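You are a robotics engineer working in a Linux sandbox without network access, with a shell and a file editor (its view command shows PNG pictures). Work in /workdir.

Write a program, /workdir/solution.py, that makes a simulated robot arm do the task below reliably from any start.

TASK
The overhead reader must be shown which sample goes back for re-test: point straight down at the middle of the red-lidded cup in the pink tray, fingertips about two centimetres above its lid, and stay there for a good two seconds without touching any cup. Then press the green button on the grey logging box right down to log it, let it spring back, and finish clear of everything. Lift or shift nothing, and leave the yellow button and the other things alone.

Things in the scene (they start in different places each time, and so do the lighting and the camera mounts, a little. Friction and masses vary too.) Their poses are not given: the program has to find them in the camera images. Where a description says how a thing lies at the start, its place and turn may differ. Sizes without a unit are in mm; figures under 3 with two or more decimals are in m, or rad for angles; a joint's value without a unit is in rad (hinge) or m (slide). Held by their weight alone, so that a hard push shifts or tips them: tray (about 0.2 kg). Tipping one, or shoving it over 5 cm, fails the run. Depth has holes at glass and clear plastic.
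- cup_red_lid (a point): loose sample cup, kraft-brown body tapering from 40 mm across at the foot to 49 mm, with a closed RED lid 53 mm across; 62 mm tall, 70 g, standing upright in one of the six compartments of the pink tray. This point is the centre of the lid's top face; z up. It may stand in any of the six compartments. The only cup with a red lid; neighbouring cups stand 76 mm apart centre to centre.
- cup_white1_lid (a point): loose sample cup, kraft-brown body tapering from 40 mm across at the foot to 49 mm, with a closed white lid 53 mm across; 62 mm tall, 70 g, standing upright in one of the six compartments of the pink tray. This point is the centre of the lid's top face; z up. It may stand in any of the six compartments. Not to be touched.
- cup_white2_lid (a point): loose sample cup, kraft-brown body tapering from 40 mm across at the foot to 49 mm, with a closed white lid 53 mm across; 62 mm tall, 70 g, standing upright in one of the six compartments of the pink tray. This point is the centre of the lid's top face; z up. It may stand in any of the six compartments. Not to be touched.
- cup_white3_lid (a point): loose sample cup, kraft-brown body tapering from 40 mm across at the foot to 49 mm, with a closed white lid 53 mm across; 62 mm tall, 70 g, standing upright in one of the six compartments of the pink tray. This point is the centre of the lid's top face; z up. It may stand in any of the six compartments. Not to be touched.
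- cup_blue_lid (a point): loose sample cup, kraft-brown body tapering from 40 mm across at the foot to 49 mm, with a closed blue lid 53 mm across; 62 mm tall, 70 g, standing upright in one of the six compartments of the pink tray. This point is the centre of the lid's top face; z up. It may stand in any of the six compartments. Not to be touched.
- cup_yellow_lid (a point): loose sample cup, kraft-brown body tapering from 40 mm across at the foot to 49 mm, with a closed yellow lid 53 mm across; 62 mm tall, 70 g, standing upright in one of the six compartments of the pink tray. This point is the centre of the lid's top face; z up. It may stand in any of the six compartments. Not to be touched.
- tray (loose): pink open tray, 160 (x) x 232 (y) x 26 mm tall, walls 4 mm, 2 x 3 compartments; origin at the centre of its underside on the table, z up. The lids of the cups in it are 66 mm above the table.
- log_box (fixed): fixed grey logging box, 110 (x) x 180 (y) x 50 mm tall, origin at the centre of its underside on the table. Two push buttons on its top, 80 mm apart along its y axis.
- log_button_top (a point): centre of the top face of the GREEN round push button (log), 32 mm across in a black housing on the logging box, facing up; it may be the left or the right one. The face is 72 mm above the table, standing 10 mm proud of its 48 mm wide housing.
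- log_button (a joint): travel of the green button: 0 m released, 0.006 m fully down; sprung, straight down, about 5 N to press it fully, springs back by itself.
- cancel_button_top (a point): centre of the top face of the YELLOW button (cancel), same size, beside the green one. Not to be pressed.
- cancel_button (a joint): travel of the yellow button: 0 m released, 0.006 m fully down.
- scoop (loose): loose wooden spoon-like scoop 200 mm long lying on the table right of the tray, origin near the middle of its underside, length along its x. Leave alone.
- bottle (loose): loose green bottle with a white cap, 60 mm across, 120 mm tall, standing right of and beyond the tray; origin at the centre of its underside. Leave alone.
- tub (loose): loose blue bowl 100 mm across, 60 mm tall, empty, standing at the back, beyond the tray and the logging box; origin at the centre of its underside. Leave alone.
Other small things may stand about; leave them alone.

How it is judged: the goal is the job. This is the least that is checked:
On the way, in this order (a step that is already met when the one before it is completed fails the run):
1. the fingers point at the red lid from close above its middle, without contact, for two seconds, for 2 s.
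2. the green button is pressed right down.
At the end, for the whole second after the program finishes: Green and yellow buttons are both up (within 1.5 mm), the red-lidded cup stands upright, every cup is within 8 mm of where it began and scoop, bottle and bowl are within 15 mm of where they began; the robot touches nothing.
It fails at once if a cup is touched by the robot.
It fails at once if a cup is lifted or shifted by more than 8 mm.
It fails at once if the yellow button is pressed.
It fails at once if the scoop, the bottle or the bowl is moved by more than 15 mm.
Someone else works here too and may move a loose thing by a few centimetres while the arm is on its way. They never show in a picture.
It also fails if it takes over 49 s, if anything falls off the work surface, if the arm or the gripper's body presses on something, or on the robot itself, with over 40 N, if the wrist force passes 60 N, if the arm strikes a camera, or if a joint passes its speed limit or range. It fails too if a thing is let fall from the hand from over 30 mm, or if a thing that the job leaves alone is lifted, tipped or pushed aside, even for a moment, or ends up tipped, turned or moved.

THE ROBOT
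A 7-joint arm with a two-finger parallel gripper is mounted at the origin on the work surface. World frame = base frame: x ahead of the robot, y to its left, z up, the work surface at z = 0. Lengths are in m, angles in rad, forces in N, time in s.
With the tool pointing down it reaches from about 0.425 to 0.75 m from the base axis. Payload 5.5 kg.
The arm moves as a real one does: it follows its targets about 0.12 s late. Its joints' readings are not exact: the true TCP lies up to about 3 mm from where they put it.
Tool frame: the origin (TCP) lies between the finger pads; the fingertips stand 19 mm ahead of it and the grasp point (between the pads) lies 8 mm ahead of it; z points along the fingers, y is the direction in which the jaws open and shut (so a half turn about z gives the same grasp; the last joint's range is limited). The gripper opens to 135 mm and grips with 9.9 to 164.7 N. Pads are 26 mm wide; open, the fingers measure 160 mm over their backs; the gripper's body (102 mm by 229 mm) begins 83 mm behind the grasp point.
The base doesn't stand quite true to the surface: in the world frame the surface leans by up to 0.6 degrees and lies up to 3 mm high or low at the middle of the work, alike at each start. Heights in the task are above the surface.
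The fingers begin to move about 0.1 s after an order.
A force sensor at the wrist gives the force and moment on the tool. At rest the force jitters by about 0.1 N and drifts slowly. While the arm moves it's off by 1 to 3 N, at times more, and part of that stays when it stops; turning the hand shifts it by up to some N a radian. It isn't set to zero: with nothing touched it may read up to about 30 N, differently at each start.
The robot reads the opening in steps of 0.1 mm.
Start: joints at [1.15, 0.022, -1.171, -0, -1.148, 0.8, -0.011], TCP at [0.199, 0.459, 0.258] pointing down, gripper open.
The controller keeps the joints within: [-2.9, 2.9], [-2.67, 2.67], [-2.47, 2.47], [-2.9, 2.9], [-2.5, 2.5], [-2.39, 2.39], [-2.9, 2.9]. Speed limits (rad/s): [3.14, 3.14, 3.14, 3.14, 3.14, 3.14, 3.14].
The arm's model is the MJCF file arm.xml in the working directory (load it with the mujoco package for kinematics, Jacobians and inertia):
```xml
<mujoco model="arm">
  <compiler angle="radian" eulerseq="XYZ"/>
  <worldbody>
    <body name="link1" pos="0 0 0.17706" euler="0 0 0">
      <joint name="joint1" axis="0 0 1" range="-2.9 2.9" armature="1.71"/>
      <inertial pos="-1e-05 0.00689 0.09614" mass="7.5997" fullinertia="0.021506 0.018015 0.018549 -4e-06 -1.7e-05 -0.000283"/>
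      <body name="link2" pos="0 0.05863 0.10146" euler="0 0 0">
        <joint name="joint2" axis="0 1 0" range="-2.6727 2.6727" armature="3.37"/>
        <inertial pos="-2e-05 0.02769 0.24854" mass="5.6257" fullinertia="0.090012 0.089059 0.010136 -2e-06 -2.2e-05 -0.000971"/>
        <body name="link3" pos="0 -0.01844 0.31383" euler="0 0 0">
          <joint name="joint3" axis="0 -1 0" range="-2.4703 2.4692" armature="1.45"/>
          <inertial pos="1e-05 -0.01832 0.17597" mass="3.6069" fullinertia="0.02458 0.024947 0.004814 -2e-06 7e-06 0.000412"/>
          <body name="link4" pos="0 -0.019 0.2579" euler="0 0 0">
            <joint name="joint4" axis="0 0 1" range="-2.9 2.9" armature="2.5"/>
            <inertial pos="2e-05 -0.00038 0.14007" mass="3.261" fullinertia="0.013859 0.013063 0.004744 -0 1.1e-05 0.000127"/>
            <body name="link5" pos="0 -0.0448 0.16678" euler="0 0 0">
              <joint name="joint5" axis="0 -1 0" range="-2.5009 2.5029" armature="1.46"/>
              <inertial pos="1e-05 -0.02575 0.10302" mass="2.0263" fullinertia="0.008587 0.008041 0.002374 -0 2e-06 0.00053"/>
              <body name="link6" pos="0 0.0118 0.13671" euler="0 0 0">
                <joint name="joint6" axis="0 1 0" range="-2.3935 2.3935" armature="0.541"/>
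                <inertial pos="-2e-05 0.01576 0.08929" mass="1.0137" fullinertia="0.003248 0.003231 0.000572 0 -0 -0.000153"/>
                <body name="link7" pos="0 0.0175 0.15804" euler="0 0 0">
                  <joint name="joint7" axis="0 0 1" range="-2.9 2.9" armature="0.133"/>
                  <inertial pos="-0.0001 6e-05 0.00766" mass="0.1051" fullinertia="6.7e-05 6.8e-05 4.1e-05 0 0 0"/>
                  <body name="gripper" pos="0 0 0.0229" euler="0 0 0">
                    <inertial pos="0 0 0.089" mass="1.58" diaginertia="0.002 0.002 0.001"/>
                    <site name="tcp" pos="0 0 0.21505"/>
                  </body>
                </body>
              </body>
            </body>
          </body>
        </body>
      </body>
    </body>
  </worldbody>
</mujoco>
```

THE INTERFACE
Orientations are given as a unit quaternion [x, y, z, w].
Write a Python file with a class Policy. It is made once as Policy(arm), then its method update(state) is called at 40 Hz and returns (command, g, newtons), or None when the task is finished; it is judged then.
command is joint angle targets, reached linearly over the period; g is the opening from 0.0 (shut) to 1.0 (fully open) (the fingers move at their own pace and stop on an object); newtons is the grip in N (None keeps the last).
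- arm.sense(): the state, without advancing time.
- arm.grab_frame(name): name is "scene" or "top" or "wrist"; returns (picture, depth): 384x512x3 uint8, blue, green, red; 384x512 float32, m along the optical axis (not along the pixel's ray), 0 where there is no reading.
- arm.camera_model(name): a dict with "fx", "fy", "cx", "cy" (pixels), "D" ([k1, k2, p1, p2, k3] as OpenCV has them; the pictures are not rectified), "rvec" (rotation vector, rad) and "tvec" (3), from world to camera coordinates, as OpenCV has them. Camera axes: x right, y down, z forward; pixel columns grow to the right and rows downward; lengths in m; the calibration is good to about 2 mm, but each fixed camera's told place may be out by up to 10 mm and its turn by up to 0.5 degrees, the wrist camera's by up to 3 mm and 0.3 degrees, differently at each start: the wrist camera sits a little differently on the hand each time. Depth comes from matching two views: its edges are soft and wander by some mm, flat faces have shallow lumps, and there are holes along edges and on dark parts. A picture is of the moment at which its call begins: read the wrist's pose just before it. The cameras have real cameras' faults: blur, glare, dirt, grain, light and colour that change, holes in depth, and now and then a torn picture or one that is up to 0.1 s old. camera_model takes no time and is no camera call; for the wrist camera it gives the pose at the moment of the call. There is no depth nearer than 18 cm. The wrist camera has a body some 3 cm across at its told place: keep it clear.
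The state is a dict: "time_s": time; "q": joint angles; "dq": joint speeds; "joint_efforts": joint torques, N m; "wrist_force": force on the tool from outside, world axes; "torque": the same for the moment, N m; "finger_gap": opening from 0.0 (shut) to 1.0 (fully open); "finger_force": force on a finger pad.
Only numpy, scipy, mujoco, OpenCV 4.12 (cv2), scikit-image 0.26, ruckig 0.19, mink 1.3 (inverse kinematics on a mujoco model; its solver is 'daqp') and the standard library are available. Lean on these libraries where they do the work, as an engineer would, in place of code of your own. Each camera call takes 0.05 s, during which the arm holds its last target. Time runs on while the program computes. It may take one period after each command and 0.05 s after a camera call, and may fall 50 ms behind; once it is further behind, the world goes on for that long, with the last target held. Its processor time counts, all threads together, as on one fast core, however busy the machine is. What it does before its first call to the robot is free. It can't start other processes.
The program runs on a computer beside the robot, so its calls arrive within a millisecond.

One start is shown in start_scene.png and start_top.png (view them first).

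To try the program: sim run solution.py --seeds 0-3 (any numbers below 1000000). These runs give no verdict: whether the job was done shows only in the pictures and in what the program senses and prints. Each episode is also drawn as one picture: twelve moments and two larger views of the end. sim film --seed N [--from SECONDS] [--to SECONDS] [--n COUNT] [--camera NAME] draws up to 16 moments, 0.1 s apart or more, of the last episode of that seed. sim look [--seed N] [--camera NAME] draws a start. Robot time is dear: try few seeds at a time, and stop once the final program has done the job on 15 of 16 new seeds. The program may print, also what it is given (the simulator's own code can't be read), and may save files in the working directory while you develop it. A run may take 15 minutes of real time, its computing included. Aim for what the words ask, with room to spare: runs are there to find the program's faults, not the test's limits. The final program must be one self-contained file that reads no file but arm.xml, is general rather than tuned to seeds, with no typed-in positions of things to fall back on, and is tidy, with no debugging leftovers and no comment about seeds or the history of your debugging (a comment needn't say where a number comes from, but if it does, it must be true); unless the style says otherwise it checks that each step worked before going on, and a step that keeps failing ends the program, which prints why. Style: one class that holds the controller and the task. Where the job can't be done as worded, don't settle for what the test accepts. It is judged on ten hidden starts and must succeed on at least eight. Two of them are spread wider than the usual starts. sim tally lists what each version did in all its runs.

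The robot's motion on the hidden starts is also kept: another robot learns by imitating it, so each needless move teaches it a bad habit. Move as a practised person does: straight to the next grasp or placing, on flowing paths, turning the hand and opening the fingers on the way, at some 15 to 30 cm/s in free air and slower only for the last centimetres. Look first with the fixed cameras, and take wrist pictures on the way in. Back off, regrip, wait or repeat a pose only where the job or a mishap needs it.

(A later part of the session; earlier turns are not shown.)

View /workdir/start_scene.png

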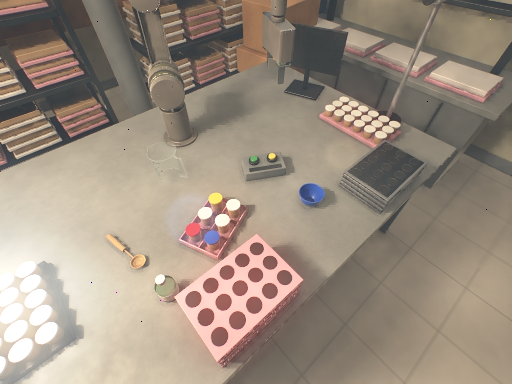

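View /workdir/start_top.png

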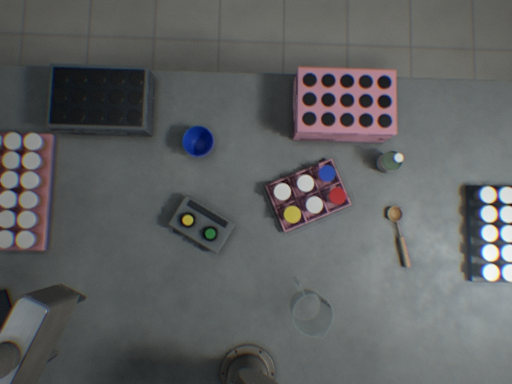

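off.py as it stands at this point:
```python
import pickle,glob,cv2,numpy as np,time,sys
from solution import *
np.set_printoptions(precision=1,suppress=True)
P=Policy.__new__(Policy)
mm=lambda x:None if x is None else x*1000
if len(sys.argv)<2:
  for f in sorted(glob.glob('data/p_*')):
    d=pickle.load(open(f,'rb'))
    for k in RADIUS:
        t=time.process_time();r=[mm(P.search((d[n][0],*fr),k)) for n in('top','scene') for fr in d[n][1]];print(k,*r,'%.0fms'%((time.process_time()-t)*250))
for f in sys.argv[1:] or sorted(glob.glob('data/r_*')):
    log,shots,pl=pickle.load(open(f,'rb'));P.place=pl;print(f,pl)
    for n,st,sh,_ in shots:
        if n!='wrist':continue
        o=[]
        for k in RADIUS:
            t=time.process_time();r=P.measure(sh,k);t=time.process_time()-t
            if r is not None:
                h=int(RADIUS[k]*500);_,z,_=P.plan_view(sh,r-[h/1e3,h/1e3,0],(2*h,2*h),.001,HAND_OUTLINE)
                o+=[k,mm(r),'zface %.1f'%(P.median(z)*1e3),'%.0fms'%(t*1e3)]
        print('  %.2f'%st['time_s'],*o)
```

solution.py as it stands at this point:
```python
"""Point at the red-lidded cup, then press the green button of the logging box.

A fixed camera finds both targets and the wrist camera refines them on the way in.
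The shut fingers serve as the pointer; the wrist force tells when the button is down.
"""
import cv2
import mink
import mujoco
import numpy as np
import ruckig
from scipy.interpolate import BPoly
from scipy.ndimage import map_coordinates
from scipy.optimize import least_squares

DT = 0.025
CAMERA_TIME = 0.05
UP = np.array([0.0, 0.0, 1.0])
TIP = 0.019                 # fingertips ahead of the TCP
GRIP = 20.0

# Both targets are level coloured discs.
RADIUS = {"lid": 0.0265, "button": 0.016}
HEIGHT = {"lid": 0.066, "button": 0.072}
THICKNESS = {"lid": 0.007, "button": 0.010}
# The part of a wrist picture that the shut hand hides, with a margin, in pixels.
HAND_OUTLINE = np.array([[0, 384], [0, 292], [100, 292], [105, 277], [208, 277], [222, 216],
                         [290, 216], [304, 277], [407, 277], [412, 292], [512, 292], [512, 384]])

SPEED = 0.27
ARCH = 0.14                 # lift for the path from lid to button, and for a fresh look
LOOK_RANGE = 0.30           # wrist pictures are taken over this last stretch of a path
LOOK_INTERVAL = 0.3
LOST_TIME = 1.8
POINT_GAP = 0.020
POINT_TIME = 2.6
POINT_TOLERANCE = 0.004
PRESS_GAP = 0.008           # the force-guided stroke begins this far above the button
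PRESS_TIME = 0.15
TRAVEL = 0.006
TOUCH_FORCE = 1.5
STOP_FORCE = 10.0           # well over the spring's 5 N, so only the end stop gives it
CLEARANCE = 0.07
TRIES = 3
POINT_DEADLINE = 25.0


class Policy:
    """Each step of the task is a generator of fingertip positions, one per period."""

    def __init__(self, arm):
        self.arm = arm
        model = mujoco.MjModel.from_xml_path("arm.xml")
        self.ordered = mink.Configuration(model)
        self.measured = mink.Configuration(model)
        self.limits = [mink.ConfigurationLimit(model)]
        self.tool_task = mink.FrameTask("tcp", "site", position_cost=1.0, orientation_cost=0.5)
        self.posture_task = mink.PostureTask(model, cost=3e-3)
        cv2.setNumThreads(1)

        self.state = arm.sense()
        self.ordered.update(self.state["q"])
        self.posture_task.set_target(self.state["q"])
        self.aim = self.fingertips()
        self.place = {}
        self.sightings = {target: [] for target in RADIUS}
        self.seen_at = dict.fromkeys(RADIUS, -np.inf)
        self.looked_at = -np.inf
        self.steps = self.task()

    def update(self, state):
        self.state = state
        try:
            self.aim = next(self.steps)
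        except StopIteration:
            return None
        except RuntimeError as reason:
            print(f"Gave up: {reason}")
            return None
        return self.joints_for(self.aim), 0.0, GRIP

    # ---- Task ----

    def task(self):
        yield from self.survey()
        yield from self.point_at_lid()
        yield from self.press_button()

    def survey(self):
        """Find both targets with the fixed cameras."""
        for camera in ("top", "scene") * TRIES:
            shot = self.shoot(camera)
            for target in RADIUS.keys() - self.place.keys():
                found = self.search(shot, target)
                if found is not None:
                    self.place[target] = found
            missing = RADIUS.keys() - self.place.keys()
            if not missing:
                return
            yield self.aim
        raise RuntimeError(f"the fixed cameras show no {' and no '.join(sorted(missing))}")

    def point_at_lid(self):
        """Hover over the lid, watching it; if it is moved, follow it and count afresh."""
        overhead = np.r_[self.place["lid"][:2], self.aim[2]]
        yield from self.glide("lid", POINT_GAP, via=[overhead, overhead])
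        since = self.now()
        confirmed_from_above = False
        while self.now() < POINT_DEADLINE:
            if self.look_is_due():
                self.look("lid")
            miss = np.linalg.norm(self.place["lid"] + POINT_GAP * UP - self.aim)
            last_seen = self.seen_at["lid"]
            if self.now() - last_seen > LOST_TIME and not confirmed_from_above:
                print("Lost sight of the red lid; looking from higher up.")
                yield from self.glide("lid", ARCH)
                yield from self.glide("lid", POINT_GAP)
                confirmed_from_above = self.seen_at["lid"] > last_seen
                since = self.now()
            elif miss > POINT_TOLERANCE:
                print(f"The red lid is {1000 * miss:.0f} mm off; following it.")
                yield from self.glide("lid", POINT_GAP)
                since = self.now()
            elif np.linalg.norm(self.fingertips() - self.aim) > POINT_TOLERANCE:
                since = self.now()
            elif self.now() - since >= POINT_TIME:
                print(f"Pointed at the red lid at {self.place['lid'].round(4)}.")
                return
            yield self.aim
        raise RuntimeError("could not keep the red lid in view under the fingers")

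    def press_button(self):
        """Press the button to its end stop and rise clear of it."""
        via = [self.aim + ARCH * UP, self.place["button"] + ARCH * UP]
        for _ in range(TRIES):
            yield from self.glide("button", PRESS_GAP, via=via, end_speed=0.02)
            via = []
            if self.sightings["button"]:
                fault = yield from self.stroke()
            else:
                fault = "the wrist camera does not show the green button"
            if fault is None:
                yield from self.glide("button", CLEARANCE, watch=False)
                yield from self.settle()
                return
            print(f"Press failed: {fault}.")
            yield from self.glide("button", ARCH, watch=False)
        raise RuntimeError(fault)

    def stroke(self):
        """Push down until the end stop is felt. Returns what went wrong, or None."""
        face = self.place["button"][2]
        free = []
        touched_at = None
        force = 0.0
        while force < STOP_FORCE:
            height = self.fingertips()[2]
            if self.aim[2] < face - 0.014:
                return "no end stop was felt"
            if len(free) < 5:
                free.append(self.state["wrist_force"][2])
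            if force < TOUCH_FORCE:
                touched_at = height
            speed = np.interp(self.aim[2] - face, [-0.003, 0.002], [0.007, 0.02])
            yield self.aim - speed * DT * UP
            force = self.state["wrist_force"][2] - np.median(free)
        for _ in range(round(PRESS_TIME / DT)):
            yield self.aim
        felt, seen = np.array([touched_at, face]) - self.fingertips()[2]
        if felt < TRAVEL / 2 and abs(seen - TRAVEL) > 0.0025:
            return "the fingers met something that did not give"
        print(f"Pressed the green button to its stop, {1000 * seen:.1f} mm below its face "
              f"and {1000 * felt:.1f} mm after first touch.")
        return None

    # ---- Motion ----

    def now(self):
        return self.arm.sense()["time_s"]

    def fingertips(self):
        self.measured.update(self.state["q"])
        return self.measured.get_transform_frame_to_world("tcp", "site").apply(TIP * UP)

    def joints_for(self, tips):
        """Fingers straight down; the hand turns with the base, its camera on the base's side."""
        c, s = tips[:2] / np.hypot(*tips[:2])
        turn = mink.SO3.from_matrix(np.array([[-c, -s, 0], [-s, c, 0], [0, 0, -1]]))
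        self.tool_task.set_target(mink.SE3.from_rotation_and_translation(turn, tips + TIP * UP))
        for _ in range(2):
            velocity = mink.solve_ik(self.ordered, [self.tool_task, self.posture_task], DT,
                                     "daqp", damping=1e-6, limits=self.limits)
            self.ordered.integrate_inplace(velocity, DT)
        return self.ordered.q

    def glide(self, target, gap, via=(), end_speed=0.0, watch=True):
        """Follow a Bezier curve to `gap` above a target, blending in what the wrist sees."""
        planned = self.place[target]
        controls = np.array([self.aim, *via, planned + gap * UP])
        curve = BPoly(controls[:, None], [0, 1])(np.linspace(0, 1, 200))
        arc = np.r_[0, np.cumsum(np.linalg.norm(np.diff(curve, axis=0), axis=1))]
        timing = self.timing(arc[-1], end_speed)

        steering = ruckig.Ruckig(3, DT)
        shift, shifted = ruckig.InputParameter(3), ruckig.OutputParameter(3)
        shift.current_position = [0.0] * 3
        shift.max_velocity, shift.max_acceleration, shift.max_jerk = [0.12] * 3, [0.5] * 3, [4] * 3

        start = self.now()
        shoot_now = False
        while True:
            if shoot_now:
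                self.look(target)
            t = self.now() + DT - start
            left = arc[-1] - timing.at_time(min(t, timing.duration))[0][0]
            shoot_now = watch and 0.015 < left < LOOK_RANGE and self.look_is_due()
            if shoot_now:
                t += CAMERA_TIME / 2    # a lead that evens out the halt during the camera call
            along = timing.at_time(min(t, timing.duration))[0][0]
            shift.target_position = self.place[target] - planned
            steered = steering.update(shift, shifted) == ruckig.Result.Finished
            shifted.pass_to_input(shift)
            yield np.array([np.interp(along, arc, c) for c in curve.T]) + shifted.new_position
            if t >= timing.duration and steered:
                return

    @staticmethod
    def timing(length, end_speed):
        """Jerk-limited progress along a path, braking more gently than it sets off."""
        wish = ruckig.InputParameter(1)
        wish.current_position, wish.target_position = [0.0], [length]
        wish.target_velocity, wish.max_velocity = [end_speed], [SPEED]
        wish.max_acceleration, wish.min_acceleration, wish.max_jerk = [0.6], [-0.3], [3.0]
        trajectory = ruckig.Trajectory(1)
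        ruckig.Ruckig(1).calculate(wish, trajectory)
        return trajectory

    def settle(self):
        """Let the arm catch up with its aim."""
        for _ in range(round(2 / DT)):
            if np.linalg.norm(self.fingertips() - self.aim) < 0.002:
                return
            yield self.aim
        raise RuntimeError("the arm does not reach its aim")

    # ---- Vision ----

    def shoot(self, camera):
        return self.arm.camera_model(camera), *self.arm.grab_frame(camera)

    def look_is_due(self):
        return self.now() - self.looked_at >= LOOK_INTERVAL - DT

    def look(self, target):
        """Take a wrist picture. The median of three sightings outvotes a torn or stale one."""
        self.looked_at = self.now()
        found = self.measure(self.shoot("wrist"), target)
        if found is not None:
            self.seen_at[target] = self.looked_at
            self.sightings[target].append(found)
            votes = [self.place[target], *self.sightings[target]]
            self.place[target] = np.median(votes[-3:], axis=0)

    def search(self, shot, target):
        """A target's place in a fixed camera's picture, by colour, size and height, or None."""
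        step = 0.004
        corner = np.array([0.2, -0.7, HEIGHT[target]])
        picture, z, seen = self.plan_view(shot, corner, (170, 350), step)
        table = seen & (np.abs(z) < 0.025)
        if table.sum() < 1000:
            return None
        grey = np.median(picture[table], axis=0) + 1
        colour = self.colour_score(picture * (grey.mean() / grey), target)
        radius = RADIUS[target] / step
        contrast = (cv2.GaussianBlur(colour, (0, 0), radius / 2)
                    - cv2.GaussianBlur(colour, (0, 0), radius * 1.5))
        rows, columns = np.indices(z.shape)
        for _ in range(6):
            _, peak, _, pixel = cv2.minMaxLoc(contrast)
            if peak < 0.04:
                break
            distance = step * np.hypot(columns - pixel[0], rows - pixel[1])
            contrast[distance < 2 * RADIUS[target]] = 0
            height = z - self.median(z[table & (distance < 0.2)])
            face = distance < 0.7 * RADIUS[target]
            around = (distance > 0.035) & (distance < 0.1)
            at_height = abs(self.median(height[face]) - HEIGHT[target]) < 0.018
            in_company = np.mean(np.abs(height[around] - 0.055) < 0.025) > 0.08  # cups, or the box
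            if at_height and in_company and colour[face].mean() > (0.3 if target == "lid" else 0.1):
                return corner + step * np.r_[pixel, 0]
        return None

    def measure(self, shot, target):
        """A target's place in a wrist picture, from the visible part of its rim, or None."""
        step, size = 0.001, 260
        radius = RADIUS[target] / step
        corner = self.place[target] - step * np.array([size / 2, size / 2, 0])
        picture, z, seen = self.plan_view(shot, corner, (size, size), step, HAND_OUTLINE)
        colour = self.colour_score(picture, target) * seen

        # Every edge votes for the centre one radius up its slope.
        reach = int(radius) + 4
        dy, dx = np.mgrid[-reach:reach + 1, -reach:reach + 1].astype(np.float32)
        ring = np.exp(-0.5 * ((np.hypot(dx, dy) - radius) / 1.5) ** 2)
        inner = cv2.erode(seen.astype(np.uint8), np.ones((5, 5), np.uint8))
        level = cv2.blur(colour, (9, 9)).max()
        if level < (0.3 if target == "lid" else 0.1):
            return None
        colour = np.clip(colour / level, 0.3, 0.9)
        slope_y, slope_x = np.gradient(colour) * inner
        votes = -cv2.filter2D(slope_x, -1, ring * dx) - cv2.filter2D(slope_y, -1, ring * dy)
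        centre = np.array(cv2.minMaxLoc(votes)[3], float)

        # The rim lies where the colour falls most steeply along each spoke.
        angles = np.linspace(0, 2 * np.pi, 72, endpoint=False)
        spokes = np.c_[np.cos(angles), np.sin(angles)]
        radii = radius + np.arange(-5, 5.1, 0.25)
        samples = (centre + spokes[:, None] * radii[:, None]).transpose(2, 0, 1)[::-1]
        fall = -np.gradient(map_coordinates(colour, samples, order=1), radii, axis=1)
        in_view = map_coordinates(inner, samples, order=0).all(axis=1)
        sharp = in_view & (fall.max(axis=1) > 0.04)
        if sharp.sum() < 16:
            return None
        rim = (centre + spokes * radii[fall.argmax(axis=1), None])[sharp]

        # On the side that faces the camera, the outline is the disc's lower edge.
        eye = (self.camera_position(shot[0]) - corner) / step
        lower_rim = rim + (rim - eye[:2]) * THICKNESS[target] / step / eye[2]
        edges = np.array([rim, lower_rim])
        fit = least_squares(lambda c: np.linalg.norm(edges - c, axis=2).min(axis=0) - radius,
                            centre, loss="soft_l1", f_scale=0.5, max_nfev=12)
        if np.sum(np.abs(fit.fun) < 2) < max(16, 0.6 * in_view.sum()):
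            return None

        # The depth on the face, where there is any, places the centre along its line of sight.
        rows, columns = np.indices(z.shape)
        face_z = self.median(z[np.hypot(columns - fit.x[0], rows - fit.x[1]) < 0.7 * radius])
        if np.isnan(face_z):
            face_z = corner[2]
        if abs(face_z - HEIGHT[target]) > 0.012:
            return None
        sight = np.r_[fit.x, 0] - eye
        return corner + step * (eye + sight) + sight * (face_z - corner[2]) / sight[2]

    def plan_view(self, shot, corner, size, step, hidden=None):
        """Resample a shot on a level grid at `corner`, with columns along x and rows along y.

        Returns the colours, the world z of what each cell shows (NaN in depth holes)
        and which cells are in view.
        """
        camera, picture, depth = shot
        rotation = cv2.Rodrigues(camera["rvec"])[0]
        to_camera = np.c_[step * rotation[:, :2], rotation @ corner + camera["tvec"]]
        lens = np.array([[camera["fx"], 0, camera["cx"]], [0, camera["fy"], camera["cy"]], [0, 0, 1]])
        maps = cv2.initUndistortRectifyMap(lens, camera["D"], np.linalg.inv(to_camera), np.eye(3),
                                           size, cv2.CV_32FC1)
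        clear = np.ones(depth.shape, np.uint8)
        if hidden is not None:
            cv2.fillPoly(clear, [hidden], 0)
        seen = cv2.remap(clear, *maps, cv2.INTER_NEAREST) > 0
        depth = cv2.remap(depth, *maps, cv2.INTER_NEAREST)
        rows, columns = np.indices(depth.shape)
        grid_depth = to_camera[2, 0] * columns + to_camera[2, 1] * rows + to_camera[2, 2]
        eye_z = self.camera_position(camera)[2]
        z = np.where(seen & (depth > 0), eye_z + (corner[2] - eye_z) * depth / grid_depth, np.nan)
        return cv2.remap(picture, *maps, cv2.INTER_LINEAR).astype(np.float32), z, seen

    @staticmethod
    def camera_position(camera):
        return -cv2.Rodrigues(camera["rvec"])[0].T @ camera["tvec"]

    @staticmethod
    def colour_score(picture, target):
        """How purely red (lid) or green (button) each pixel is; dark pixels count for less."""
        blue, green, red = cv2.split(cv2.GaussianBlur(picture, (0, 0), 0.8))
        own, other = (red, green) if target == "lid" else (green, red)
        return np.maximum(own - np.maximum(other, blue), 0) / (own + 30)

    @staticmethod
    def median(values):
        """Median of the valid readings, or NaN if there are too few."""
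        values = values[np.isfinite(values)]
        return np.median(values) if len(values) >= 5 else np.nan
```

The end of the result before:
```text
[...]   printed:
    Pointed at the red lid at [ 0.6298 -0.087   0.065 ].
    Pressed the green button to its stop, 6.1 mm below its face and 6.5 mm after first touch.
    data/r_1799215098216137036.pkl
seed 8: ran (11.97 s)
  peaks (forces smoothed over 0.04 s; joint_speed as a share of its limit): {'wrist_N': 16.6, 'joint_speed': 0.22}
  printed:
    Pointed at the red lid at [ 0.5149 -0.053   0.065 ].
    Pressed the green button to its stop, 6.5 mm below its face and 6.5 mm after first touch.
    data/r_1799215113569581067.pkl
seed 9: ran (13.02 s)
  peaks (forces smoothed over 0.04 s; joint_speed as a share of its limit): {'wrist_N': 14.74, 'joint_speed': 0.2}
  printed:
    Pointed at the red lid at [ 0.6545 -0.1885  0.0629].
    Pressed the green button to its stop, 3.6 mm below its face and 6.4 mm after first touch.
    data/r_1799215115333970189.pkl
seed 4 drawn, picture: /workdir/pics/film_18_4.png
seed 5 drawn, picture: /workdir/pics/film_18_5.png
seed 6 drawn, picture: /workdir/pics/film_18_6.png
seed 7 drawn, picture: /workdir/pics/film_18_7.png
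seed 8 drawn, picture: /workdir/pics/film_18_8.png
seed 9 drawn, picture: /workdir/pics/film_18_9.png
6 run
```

```bash
cd /workdir; cat > chk.py <<'E'
import pickle,glob,cv2,numpy as np
from solution import *
np.set_printoptions(precision=1,suppress=True)
P=Policy.__new__(Policy);tiles=[]
for f in sorted(glob.glob('data/r_*')):
    log,shots,pl=pickle.load(open(f,'rb'))
    t=np.array([l[0]['time_s'] for l in log]);p=np.array([l[1] for l in log])
    near=np.linalg.norm(p-pl['lid']-[0,0,.02],axis=1)<.004
    s=''
    for n,st,sh,place in shots:
        if n!='wrist':continue
        P.place=place;k='lid' if st['time_s']<t[near][-1]-.25 else 'button';r=P.measure(sh,k)
        s+=' '+k[0]+('-' if r is None else '%.0f'%(1e3*np.linalg.norm(r-pl[k])))
    print(f[-9:],'hold %.2f'%np.ptp(t[near]),'off',(np.median(p[near],0)-pl['lid'])*1e3,'maxdt %.3f'%np.diff(t).max(),'top err',(shots[-1][3]['lid']-[x for x in shots if x[0]=='wrist'][0][3]['lid'])*1e3,s)
    im=[x for x in shots if x[1]['time_s']<t[near][-1]-.4][-1][2][1][140:320,156:356]
    ib=shots[-1][2][1][140:320,156:356]
    g=np.full((180,380,3),255,'u1');v=np.linalg.norm(np.diff(p,axis=0),axis=1)/np.diff(t)
    for y,c in((v*500,(200,0,0)),(p[1:,2]*700,(0,0,200))):cv2.polylines(g,[np.c_[t[1:]/t[-1]*378,178-y].astype('i4')],False,c,1,cv2.LINE_AA)
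    tiles.append(np.hstack([im,ib,g]))
if len(tiles)%2:tiles.append(tiles[0]*0)
cv2.imwrite('a.png',np.vstack([np.hstack(tiles[i:i+2]) for i in range(0,len(tiles),2)]))
E
python3 chk.py
```

View /workdir/a.png

View /workdir/pics/film_18_9.png

```text
93119.pkl hold 3.00 off [ 1.   0.5 19.8] maxdt 0.075 top err [10.5 -3.1 -4.2]  l2 l3 l1 l1 l0 l0 l0 l0 l0 l0 l0 l0 l0 b- b0 b0 b0
08569.pkl hold 3.13 off [-0.4 -0.5 19.9] maxdt 0.075 top err [ 2.1  2.4 -3.4]  l1 l1 l1 l1 l0 l0 l0 l0 l0 l0 l0 l0 l0 l0 b- b0 b0 b1
37036.pkl hold 3.15 off [-0.1  0.6 20.1] maxdt 0.075 top err [ 5.8  5.  -1. ]  l4 l3 l1 l0 l0 l0 l0 l0 l0 l0 l0 l0 l0 l0 b- b2 b1 b0 b1
66665.pkl hold 3.02 off [ 0.6  1.1 20.2] maxdt 0.075 top err [5.3 3.2 0.2]  l3 l3 l1 l1 l0 l0 l0 l0 l0 l0 l0 l0 l0 b- b1 b0 b0 b0
81067.pkl hold 3.02 off [ 0.2  1.2 20.1] maxdt 0.075 top err [-1.1  3.  -1. ]  l2 l2 l0 l1 l1 l0 l0 l0 l0 l0 l1 l0 l0 b- b0 b0 b0
70189.pkl hold 3.17 off [-0.2 -0.4 18.9] maxdt 0.075 top err [-5.5 -0.5 -3.1]  l3 l2 l1 l1 l1 l0 l1 l0 l1 l1 l0 l0 l0 l0 b- b0 b0 b0
```

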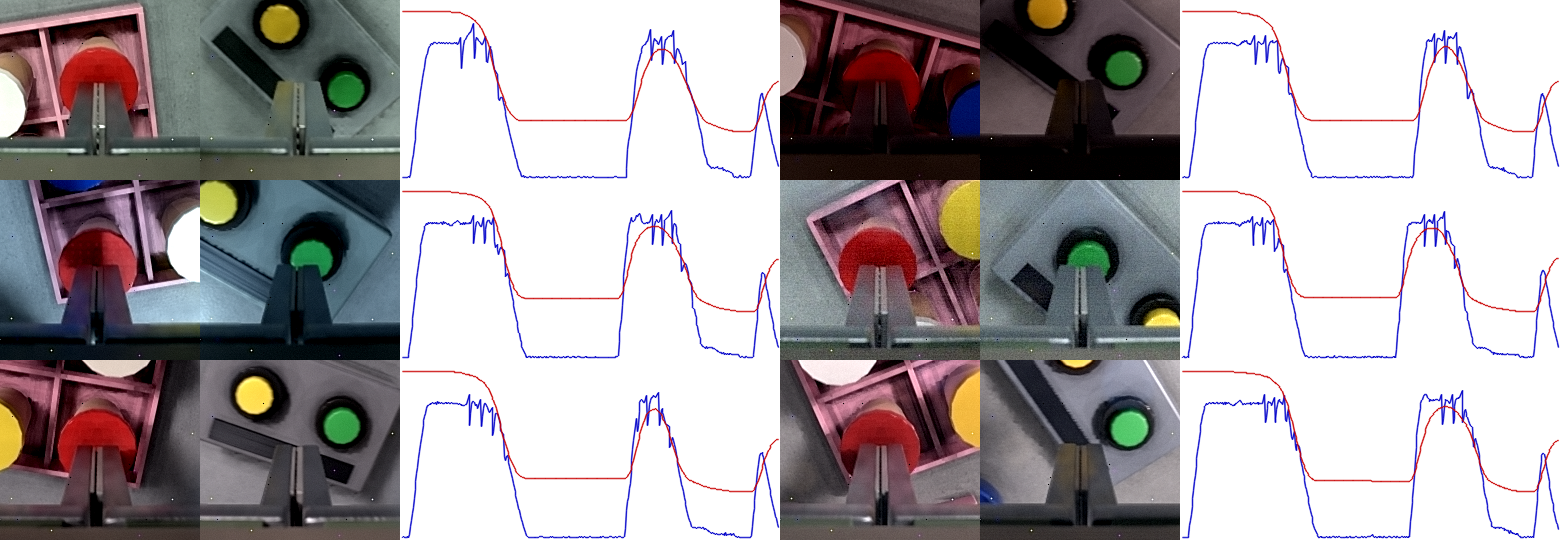

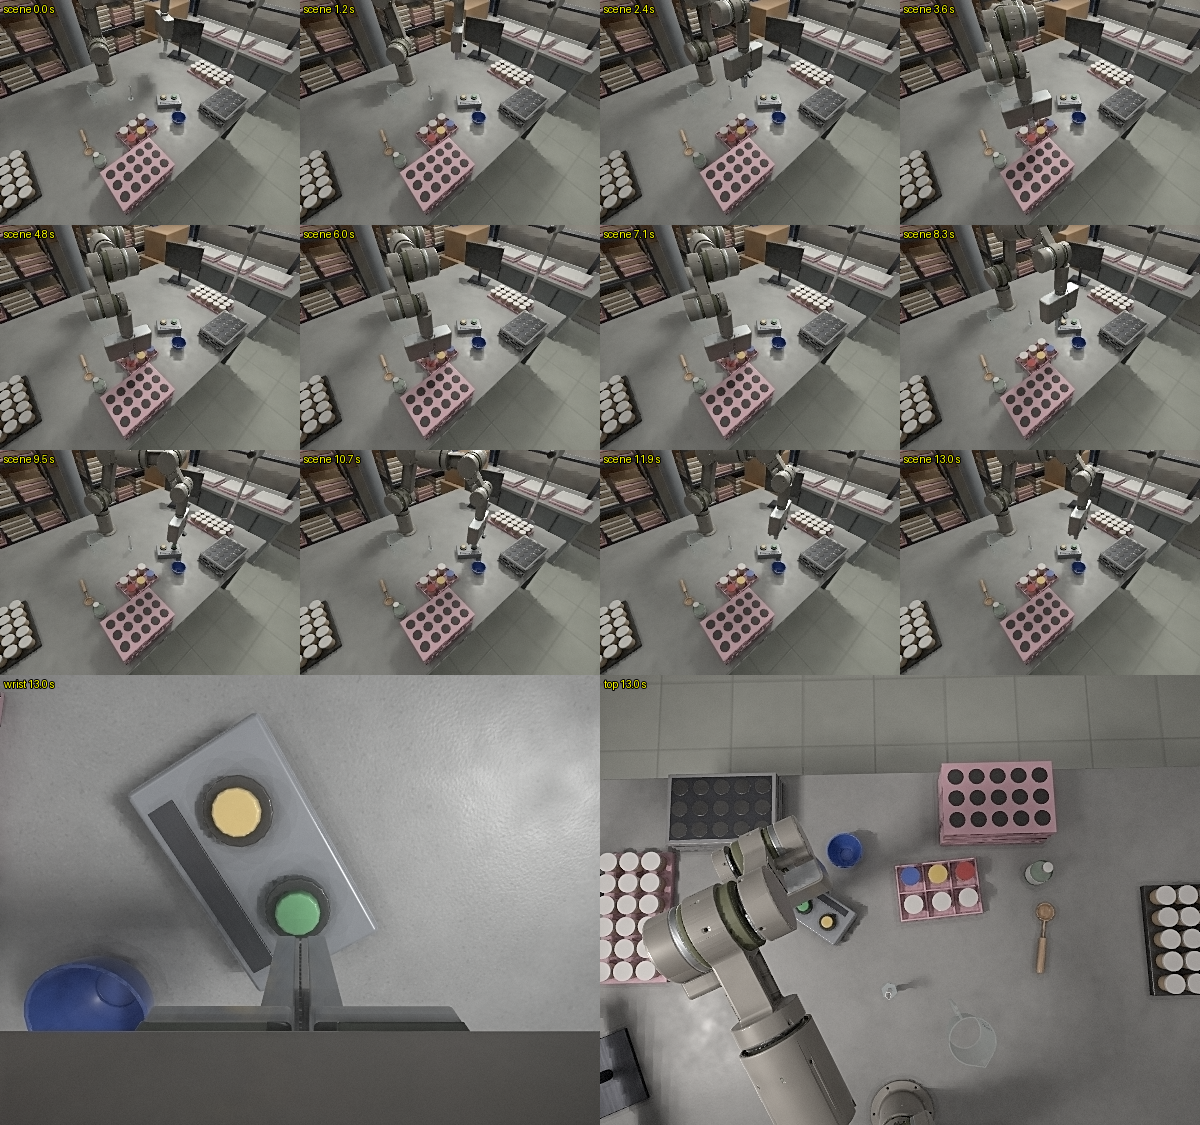

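```bash
cd /workdir; python3 - <<'E'
s=open('solution.py').read()
def rep(a,b):
    global s
    assert s.count(a)==1,a
    s=s.replace(a,b)
rep("POINT_TIME = 2.6","POINT_TIME = 2.4")
rep('''        yield from self.press_button()
''','''        yield from self.press_button()
        yield from self.check_release()
''')
rep('''    # ---- Motion ----
''','''    def check_release(self):
        """See that the button's face is back at its former height."""
        for _ in range(TRIES):
            found = self.measure(self.shoot("wrist"), "button")
            if found is not None and found[2] > self.place["button"][2] - TRAVEL / 2:
                print("The green button is up again and the hand is clear.")
                return
            yield self.aim
        raise RuntimeError("the green button was not seen to spring back")

    # ---- Motion ----
''')
open('solution.py','w').write(s)
E
mv data/r_* old
inj(){ cat solution.py logtail.py > $1.py; cat >> $1.py; }
inj early <<'E'
class Policy(Policy):
    def search(s,sh,k):
        r=super().search(sh,k); return r+[-.04,.035,0] if k=='lid' else r
    def measure(s,sh,k):
        if k=='button' and s.now()<10: return None
        return super().measure(sh,k)
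E
inj late <<'E'
class Policy(Policy):
    def measure(s,sh,k):
        r=super().measure(sh,k)
        return r+[-.035,.015,0] if r is not None and k=='lid' and s.now()<3.2 else r
E
inj late2 <<'E'
class Policy(Policy):
    def measure(s,sh,k):
        r=super().measure(sh,k)
        return r+[.02,-.03,0] if r is not None and k=='lid' and s.now()<3.2 else r
E
sim run early.py --seeds 10; sim run late.py --seeds 11-12; sim run late2.py --seeds 13; python3 chk.py
```

View /workdir/a.png

```text
seed 10: ran (15.1 s, 0.07 s of it while the program computed)
  peaks (forces smoothed over 0.04 s; joint_speed as a share of its limit): {'wrist_N': 14.49, 'joint_speed': 0.26}
  printed:
    Pointed at the red lid at [ 0.5823 -0.1795  0.0619].
    Press failed: the wrist camera does not show the green button.
    Pressed the green button to its stop, 2.9 mm below its face and 5.8 mm after first touch.
    The green button is up again and the hand is clear.
    data/r_1799215785413761787.pkl
seed 10 drawn, picture: /workdir/pics/film_19_10.png
1 run
seed 11: ran (16.6 s)
  peaks (forces smoothed over 0.04 s; joint_speed as a share of its limit): {'wrist_N': 15.64, 'joint_speed': 0.29}
  printed:
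    Lost sight of the red lid; looking from higher up.
    Pointed at the red lid at [ 0.3895 -0.3138  0.0616].
    Pressed the green button to its stop, 4.9 mm below its face and 6.4 mm after first touch.
    The green button is up again and the hand is clear.
    data/r_1799215809808735376.pkl
seed 12: ran (16.67 s)
  peaks (forces smoothed over 0.04 s; joint_speed as a share of its limit): {'wrist_N': 14.14, 'joint_speed': 0.2}
  printed:
    Lost sight of the red lid; looking from higher up.
    Pointed at the red lid at [ 0.6347 -0.1192  0.0658].
    Pressed the green button to its stop, 6.5 mm below its face and 5.9 mm after first touch.
    The green button is up again and the hand is clear.
    data/r_1799215811165222206.pkl
seed 11 drawn, picture: /workdir/pics/film_21_11.png
seed 12 drawn, picture: /workdir/pics/film_21_12.png
2 run
seed 13: ran (14.0 s)
  peaks (forces smoothed over 0.04 s; joint_speed as a share of its limit): {'wrist_N': 14.8, 'joint_speed': 0.22}
  printed:
    The red lid is 35 mm off; following it.
    Pointed at the red lid at [ 0.532  -0.081   0.0659].
    Pressed the green button to its stop, 7.2 mm below its face and 6.2 mm after first touch.
    The green button is up again and the hand is clear.
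    data/r_1799215831717647226.pkl
seed 13 drawn, picture: /workdir/pics/film_22_13.png
1 run
61787.pkl hold 2.85 off [ 1.2  1.  19.9] maxdt 0.075 top err [ 42.3 -38.5  -4.1]  l5 l4 l1 l1 l0 l0 l0 l0 l0 l0 l0 l0 l0 b- b2 b1 b1 b1 b0 b0 b1 b1
35376.pkl hold 2.82 off [ 1.   1.8 20.2] maxdt 0.075 top err [ 9.5 -1.8 -4.4]  l6 l3 l- l- l- l- l- l- l- l1 l2 l- l1 l0 l0 l0 l0 l0 l0 l1 l0 b- b1 b0 b1 b2
22206.pkl hold 2.88 off [ 0.  -0.5 20. ] maxdt 0.075 top err [ 2.7 -3.2 -0.2]  l- l2 l2 l1 l- l- l- l- l- l- l154 l1 l1 l0 l0 l0 l0 l0 l0 l0 l0 l0 l0 b- b1 b0 b1 b1
47226.pkl hold 2.83 off [-0.8  0.5 20.2] maxdt 0.075 top err [-4.  -1.  -0.1]  l10 l2 l1 l2 l1 l1 l1 l0 l0 l1 l0 l0 l0 l0 l0 l0 b- b1 b0 b0 b2 b2
```

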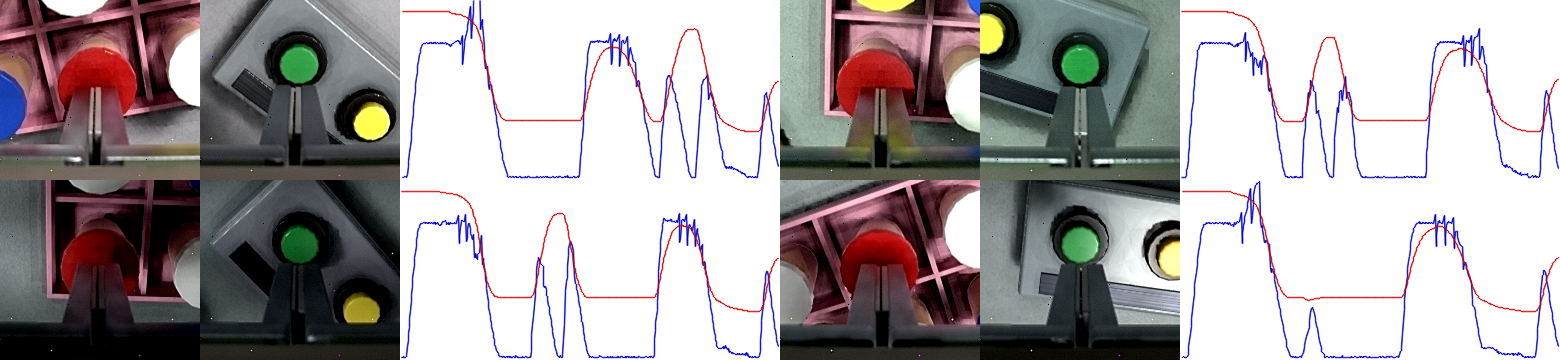

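```bash
cd /workdir; python3 - <<'E'
import pickle,glob,numpy as np
from solution import *
np.set_printoptions(precision=1,suppress=True)
P=Policy.__new__(Policy)
log,shots,pl=pickle.load(open(glob.glob('data/*22206.pkl')[0],'rb'))
for n,st,sh,place in shots[1:14]:
    P.place=place;r=P.measure(sh,'lid')
    if r is not None:
        im,z,_=P.plan_view(sh,r-[.01,.01,0],(20,20),.001);print(st['time_s'],r*1e3,im.mean((0,1)),P.median(z))
        if np.linalg.norm(r-pl['lid'])>.05: cv2.imwrite('b.png',sh[1])
log,shots,pl=pickle.load(open(glob.glob('data/*47226.pkl')[0],'rb'))
for l in log[::2]:
    if 3.9<l[0]['time_s']<5.4:print('%.2f'%l[0]['time_s'],l[1]*1e3,l[2]*1e3)
for f in glob.glob('old/r_*')+glob.glob('data/r_*'):
    log,shots,pl=pickle.load(open(f,'rb'));o=[]
    for n,st,sh,_ in shots:
        if n!='wrist':continue
        im,z,seen=P.plan_view(sh,pl['lid']-[.016,.016,0],(32,32),.001,HAND_OUTLINE)
        if seen.sum()>60:b,g,r=np.median(im[seen],0);o.append((g-b)/(r-min(g,b)+1))
    print('hue %.2f %.2f'%(min(o),max(o)),end='; ')
E
```

View /workdir/b.png

View /workdir/pics/film_21_11.png

```text
2.6 [ 636.5 -118.9   66. ] [  0.6   0.5 112.8] 0.0661234838312309
2.925 [ 635.3 -121.3   65.7] [  2.6   2.5 120.9] 0.06572765062521058
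3.225 [ 634.4 -120.1   65.7] [29.3 27.1 92.9] 0.08769418582432881
5.725 [589.   27.9  64.5] [122.4 124.5 124. ] 0.06604313480845989
6.325 [ 634.9 -119.8   65.7] [  4.6   4.  100.8] 0.06595075385572646
6.65 [ 634.7 -119.9   65.6] [ 17.2  16.1 120.5] 0.06601453238739513
4.00 [ 550.7 -110.2   86.3] [ 550.6 -109.7   86.2]
4.05 [ 550.8 -110.1   86.2] [ 550.2 -109.1   86.2]
4.10 [ 550.6 -110.1   86.1] [ 549.2 -107.7   86.2]
4.15 [ 550.  -109.9   85.5] [ 547.6 -105.3   86.2]
4.20 [ 549.4 -109.6   84.2] [ 544.3 -100.3   86.2]
4.30 [ 547.4 -105.4   82.2] [540.5 -94.6  86.2]
4.35 [ 545.6 -102.5   82.6] [538.  -90.8  86.2]
4.40 [542.9 -98.6  83.2] [535.8 -87.6  86.2]
4.45 [540.1 -94.5  83.8] [534.1 -85.   86.2]
4.50 [537.6 -90.7  84.4] [532.7 -83.   86.2]
4.55 [535.6 -87.4  84.9] [531.8 -81.6  86.2]
4.60 [534.1 -84.8  85.3] [531.3 -80.8  86.2]
4.65 [532.8 -82.9  85.6] [531.1 -80.6  86.2]
4.70 [532.  -81.6  85.8] [531.1 -80.5  86.2]
4.75 [531.6 -80.9  85.9] [531.1 -80.5  86.2]
4.85 [531.3 -80.5  86.1] [531.1 -80.5  86.2]
4.90 [531.3 -80.5  86.1] [531.1 -80.5  86.2]
4.95 [531.3 -80.5  86.1] [531.1 -80.5  86.2]
5.00 [531.3 -80.5  86.1] [531.1 -80.5  86.2]
5.10 [531.2 -80.5  86.1] [531.1 -80.5  86.2]
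5.15 [531.2 -80.4  86.1] [531.1 -80.5  86.2]
5.20 [531.2 -80.5  86.1] [531.1 -80.5  86.2]
5.25 [531.1 -80.5  86.1] [531.1 -80.5  86.2]
5.30 [531.1 -80.5  86.1] [531.1 -80.5  86.2]
hue -0.03 0.00; hue 0.01 0.05; hue -0.03 -0.01; hue 0.00 0.04; hue -0.01 0.00; hue 0.03 0.04; hue -0.05 -0.02; hue 0.00 0.00; hue -0.08 0.00; hue -0.01 0.00; hue 0.01 0.03; hue -0.01 0.00; hue 0.00 0.01; hue 0.00 0.01;
```

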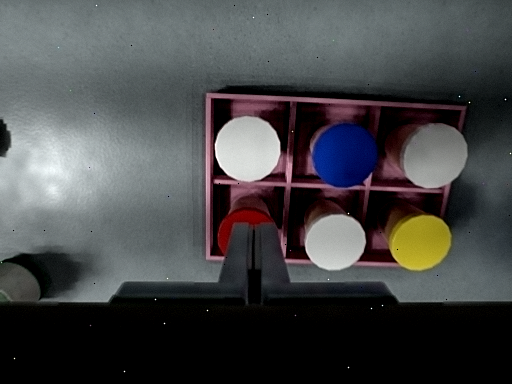

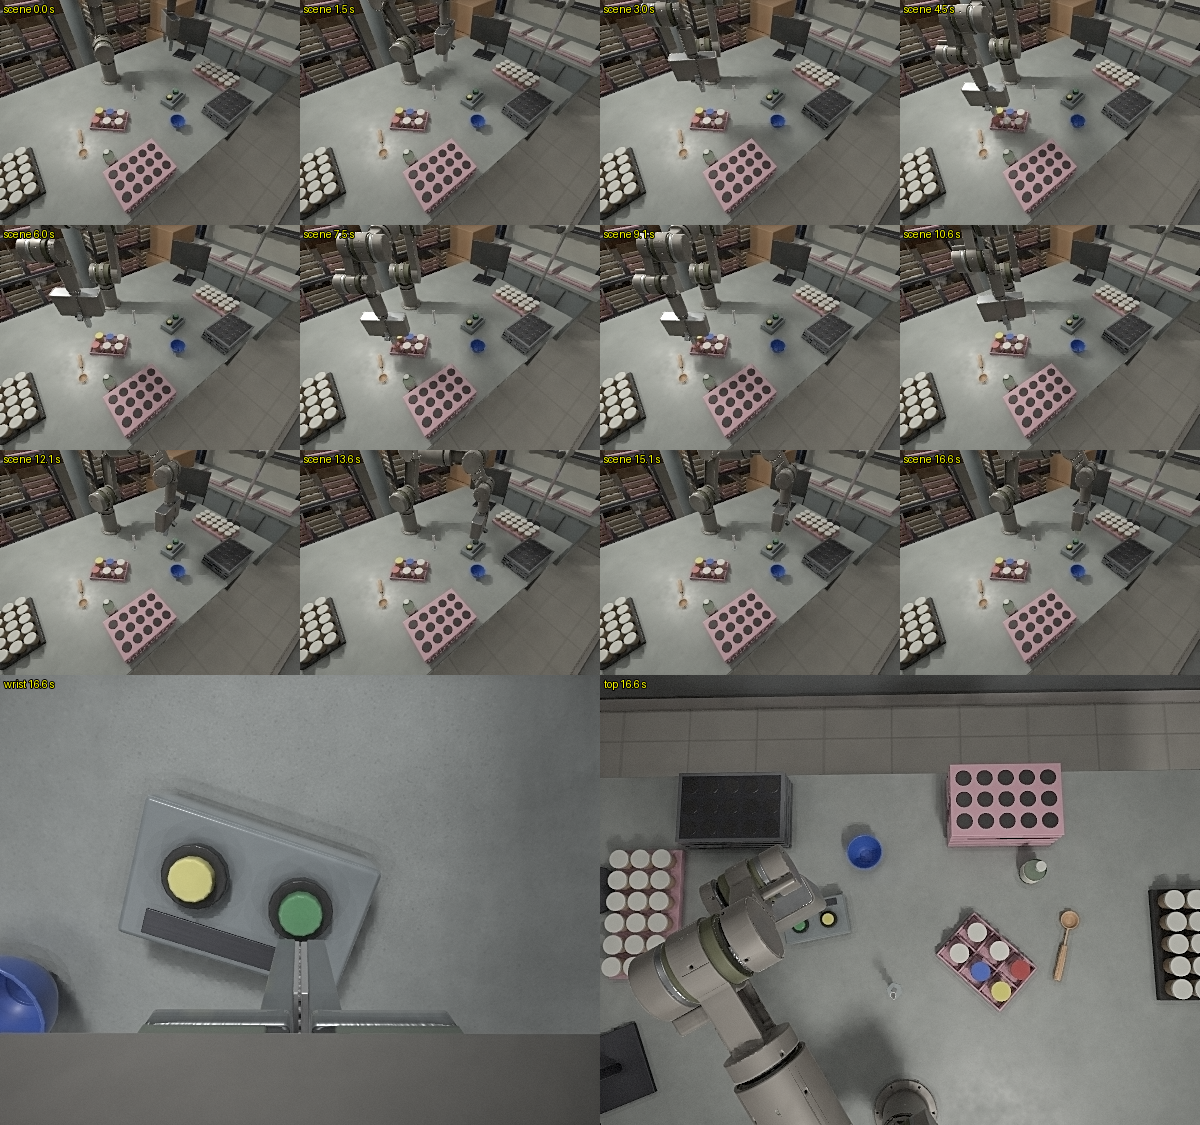

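```bash
cd /workdir; cp solution.py prev.py; python3 - <<'E'
s=open('solution.py').read()
def rep(a,b):
    global s
    assert s.count(a)==1,a
    s=s.replace(a,b)
rep('''# The part of a wrist''','''MIN_COLOUR = {"lid": 0.25, "button": 0.1}
# The part of a wrist''')
s=s.replace('(0.3 if target == "lid" else 0.1)','MIN_COLOUR[target]')
rep('''following it.")
                yield from self.glide("lid", POINT_GAP)''','''following it.")
                yield from self.glide("lid", POINT_GAP, via=[self.aim + miss / 2 * UP])''')
rep('''        colour = np.clip(colour / level, 0.3, 0.9)
        slope_y, slope_x = np.gradient(colour) * inner
        votes = -cv2.filter2D(slope_x, -1, ring * dx) - cv2.filter2D(slope_y, -1, ring * dy)
''','''        relief = np.clip(colour / level, 0.3, 0.9)
        votes = -sum(cv2.filter2D(slope * inner, -1, ring * d, borderType=cv2.BORDER_CONSTANT)
                     for slope, d in zip(np.gradient(relief), (dy, dx)))
''')
rep("map_coordinates(colour,","map_coordinates(relief,")
rep('''
        # The depth on the face, where there is any, places the centre along its line of sight.
        rows, columns = np.indices(z.shape)
        face_z = self.median(z[np.hypot(columns - fit.x[0], rows - fit.x[1]) < 0.7 * radius])
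''','''        rows, columns = np.indices(z.shape)
        face = seen & (np.hypot(columns - fit.x[0], rows - fit.x[1]) < 0.75 * radius)
        if not face.any() or colour[face].mean() < MIN_COLOUR[target]:
            return None

        # The depth on the face, where there is any, places the centre along its line of sight.
        face_z = self.median(z[face])
''')
rep('''        own, other = (red, green) if target == "lid" else (green, red)
        return np.maximum(own - np.maximum(other, blue), 0) / (own + 30)
''','''        if target == "lid":
            own, other = red, 2 * green - blue      # rules out yellow and brown
        else:
            own, other = green, red
        return np.maximum(own - np.maximum(other, blue), 0) / (own + 30)
''')
open('solution.py','w').write(s)
E
mv data/r_* old; python3 off.py; python3 - <<'E'
import pickle,glob,numpy as np,prev,solution
for M in(prev,solution):
    P=M.Policy.__new__(M.Policy);e={'lid':[],'button':[]}
    for f in sorted(glob.glob('old/r_*')):
        log,shots,pl=pickle.load(open(f,'rb'));P.place=pl
        for k in e:
            r=np.array([x for x in(P.measure(s[2],k) for s in shots if s[0]=='wrist') if x is not None])
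            e[k]+=list(np.linalg.norm(r-np.median(r,0),axis=1)*1e3)
    for k in e:print(M.__name__,k,len(e[k]),np.sort(e[k])[-6:].round())
E
cat solution.py logtail.py > dev.py; sim run dev.py --seeds 100-103; python3 chk.py
```

View /workdir/a.png

```text
lid [ 556. -240.   66.] [ 556. -240.   66.] [ 560. -232.   66.] [ 560. -232.   66.] 8ms
button [464. 308.  72.] [464. 308.  72.] [472. 300.  72.] [472. 300.  72.] 6ms
lid [488. -68.  66.] [488. -68.  66.] [484. -64.  66.] [484. -64.  66.] 6ms
button [452. 412.  72.] [456. 412.  72.] [448. 412.  72.] [448. 412.  72.] 5ms
lid [ 516. -196.   66.] [ 516. -196.   66.] [ 504. -200.   66.] [ 500. -200.   66.] 7ms
button [504. 168.  72.] [504. 168.  72.] [488. 172.  72.] [488. 172.  72.] 6ms
lid [628.  64.  66.] [628.  64.  66.] [644.  48.  66.] [644.  48.  66.] 6ms
button [380. 248.  72.] [380. 248.  72.] [396. 232.  72.] [396. 232.  72.] 5ms
lid [504.  48.  66.] [504.  48.  66.] [504.  44.  66.] [504.  44.  66.] 8ms
button [456. 384.  72.] [456. 384.  72.] [452. 388.  72.] [452. 388.  72.] 7ms
lid [ 536. -136.   66.] [ 536. -136.   66.] [ 544. -132.   66.] [ 544. -132.   66.] 7ms
button [492. 272.  72.] [492. 272.  72.] [496. 272.  72.] [496. 276.  72.] 6ms
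lid [584. -56.  66.] [584. -56.  66.] [592. -64.  66.] [588. -60.  66.] 7ms
button [476. 248.  72.] [476. 248.  72.] [476. 236.  72.] [476. 232.  72.] 6ms
lid [624. -92.  66.] [624. -92.  66.] [620. -80.  66.] [620. -80.  66.] 6ms
button [384. 316.  72.] [384. 316.  72.] [388. 324.  72.] [388. 324.  72.] 6ms
prev lid 216 [ 5.  5.  6.  8. 10. 15.]
prev button 84 [ 4.  5.  5.  5.  7. 15.]
solution lid 216 [ 5.  5.  5.  6.  8. 14.]
solution button 84 [ 4.  5.  5.  6.  7. 15.]
seed 100: ran (13.05 s)
  peaks (forces smoothed over 0.04 s; joint_speed as a share of its limit): {'wrist_N': 15.0, 'joint_speed': 0.22}
  printed:
    Pointed at the red lid at [ 0.5804 -0.1156  0.0648].
    Pressed the green button to its stop, 6.3 mm below its face and 6.3 mm after first touch.
    The green button is up again and the hand is clear.
    data/r_1799216447425017224.pkl
seed 101: ran (12.7 s)
  peaks (forces smoothed over 0.04 s; joint_speed as a share of its limit): {'wrist_N': 16.74, 'joint_speed': 0.25}
  printed:
    Pointed at the red lid at [ 0.4573 -0.1565  0.0641].
    Pressed the green button to its stop, 5.8 mm below its face and 5.8 mm after first touch.
    The green button is up again and the hand is clear.
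    data/r_1799216447772622113.pkl
seed 102: ran (16.37 s)
  peaks (forces smoothed over 0.04 s; joint_speed as a share of its limit): {'wrist_N': 14.15, 'joint_speed': 0.24}
  printed:
    Lost sight of the red lid; looking from higher up.
    Pointed at the red lid at [ 0.4763 -0.2235  0.061 ].
    Pressed the green button to its stop, 3.2 mm below its face and 6.7 mm after first touch.
    The green button is up again and the hand is clear.
    data/r_1799216453367785105.pkl
seed 103: ran (12.85 s)
  peaks (forces smoothed over 0.04 s; joint_speed as a share of its limit): {'wrist_N': 16.8, 'joint_speed': 0.21}
  printed:
    Pointed at the red lid at [ 0.6104 -0.1845  0.0651].
    Pressed the green button to its stop, 7.0 mm below its face and 4.8 mm after first touch.
    The green button is up again and the hand is clear.
    data/r_1799216448741658866.pkl
seed 100 drawn, picture: /workdir/pics/film_26_100.png
seed 101 drawn, picture: /workdir/pics/film_26_101.png
seed 102 drawn, picture: /workdir/pics/film_26_102.png
seed 103 drawn, picture: /workdir/pics/film_26_103.png
4 run
17224.pkl hold 2.82 off [ 0.5  0.3 20. ] maxdt 0.075 top err [ 8.4 12.4 -1.2]  l3 l1 l0 l1 l0 l0 l0 l0 l0 l0 l0 l0 l0 b- b3 b1 b1 b1 b1
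22113.pkl hold 2.85 off [ 0.2  0.6 19.7] maxdt 0.075 top err [ 5.3  3.5 -1.9]  l4 l2 l1 l1 l0 l0 l0 l0 l1 l0 l0 l0 l0 b- b1 b0 b0 b1 b1
58866.pkl hold 2.80 off [-0.1  1.5 21. ] maxdt 0.075 top err [  2.4 -16.5  -0.9]  l5 l3 l2 l1 l0 l0 l0 l0 l0 l0 l0 l0 l0 b- b0 b0 b0 b1 b1
85105.pkl hold 6.60 off [ 0.1  0.1 20. ] maxdt 0.075 top err [-3.7 -3.5 -5. ]  l3 l- l0 l1 l- l- l- l- l- l- l2 l1 l0 l0 l1 l- l- l- l- l- l- l- l- l- b- b1 b0 b0 b1
```

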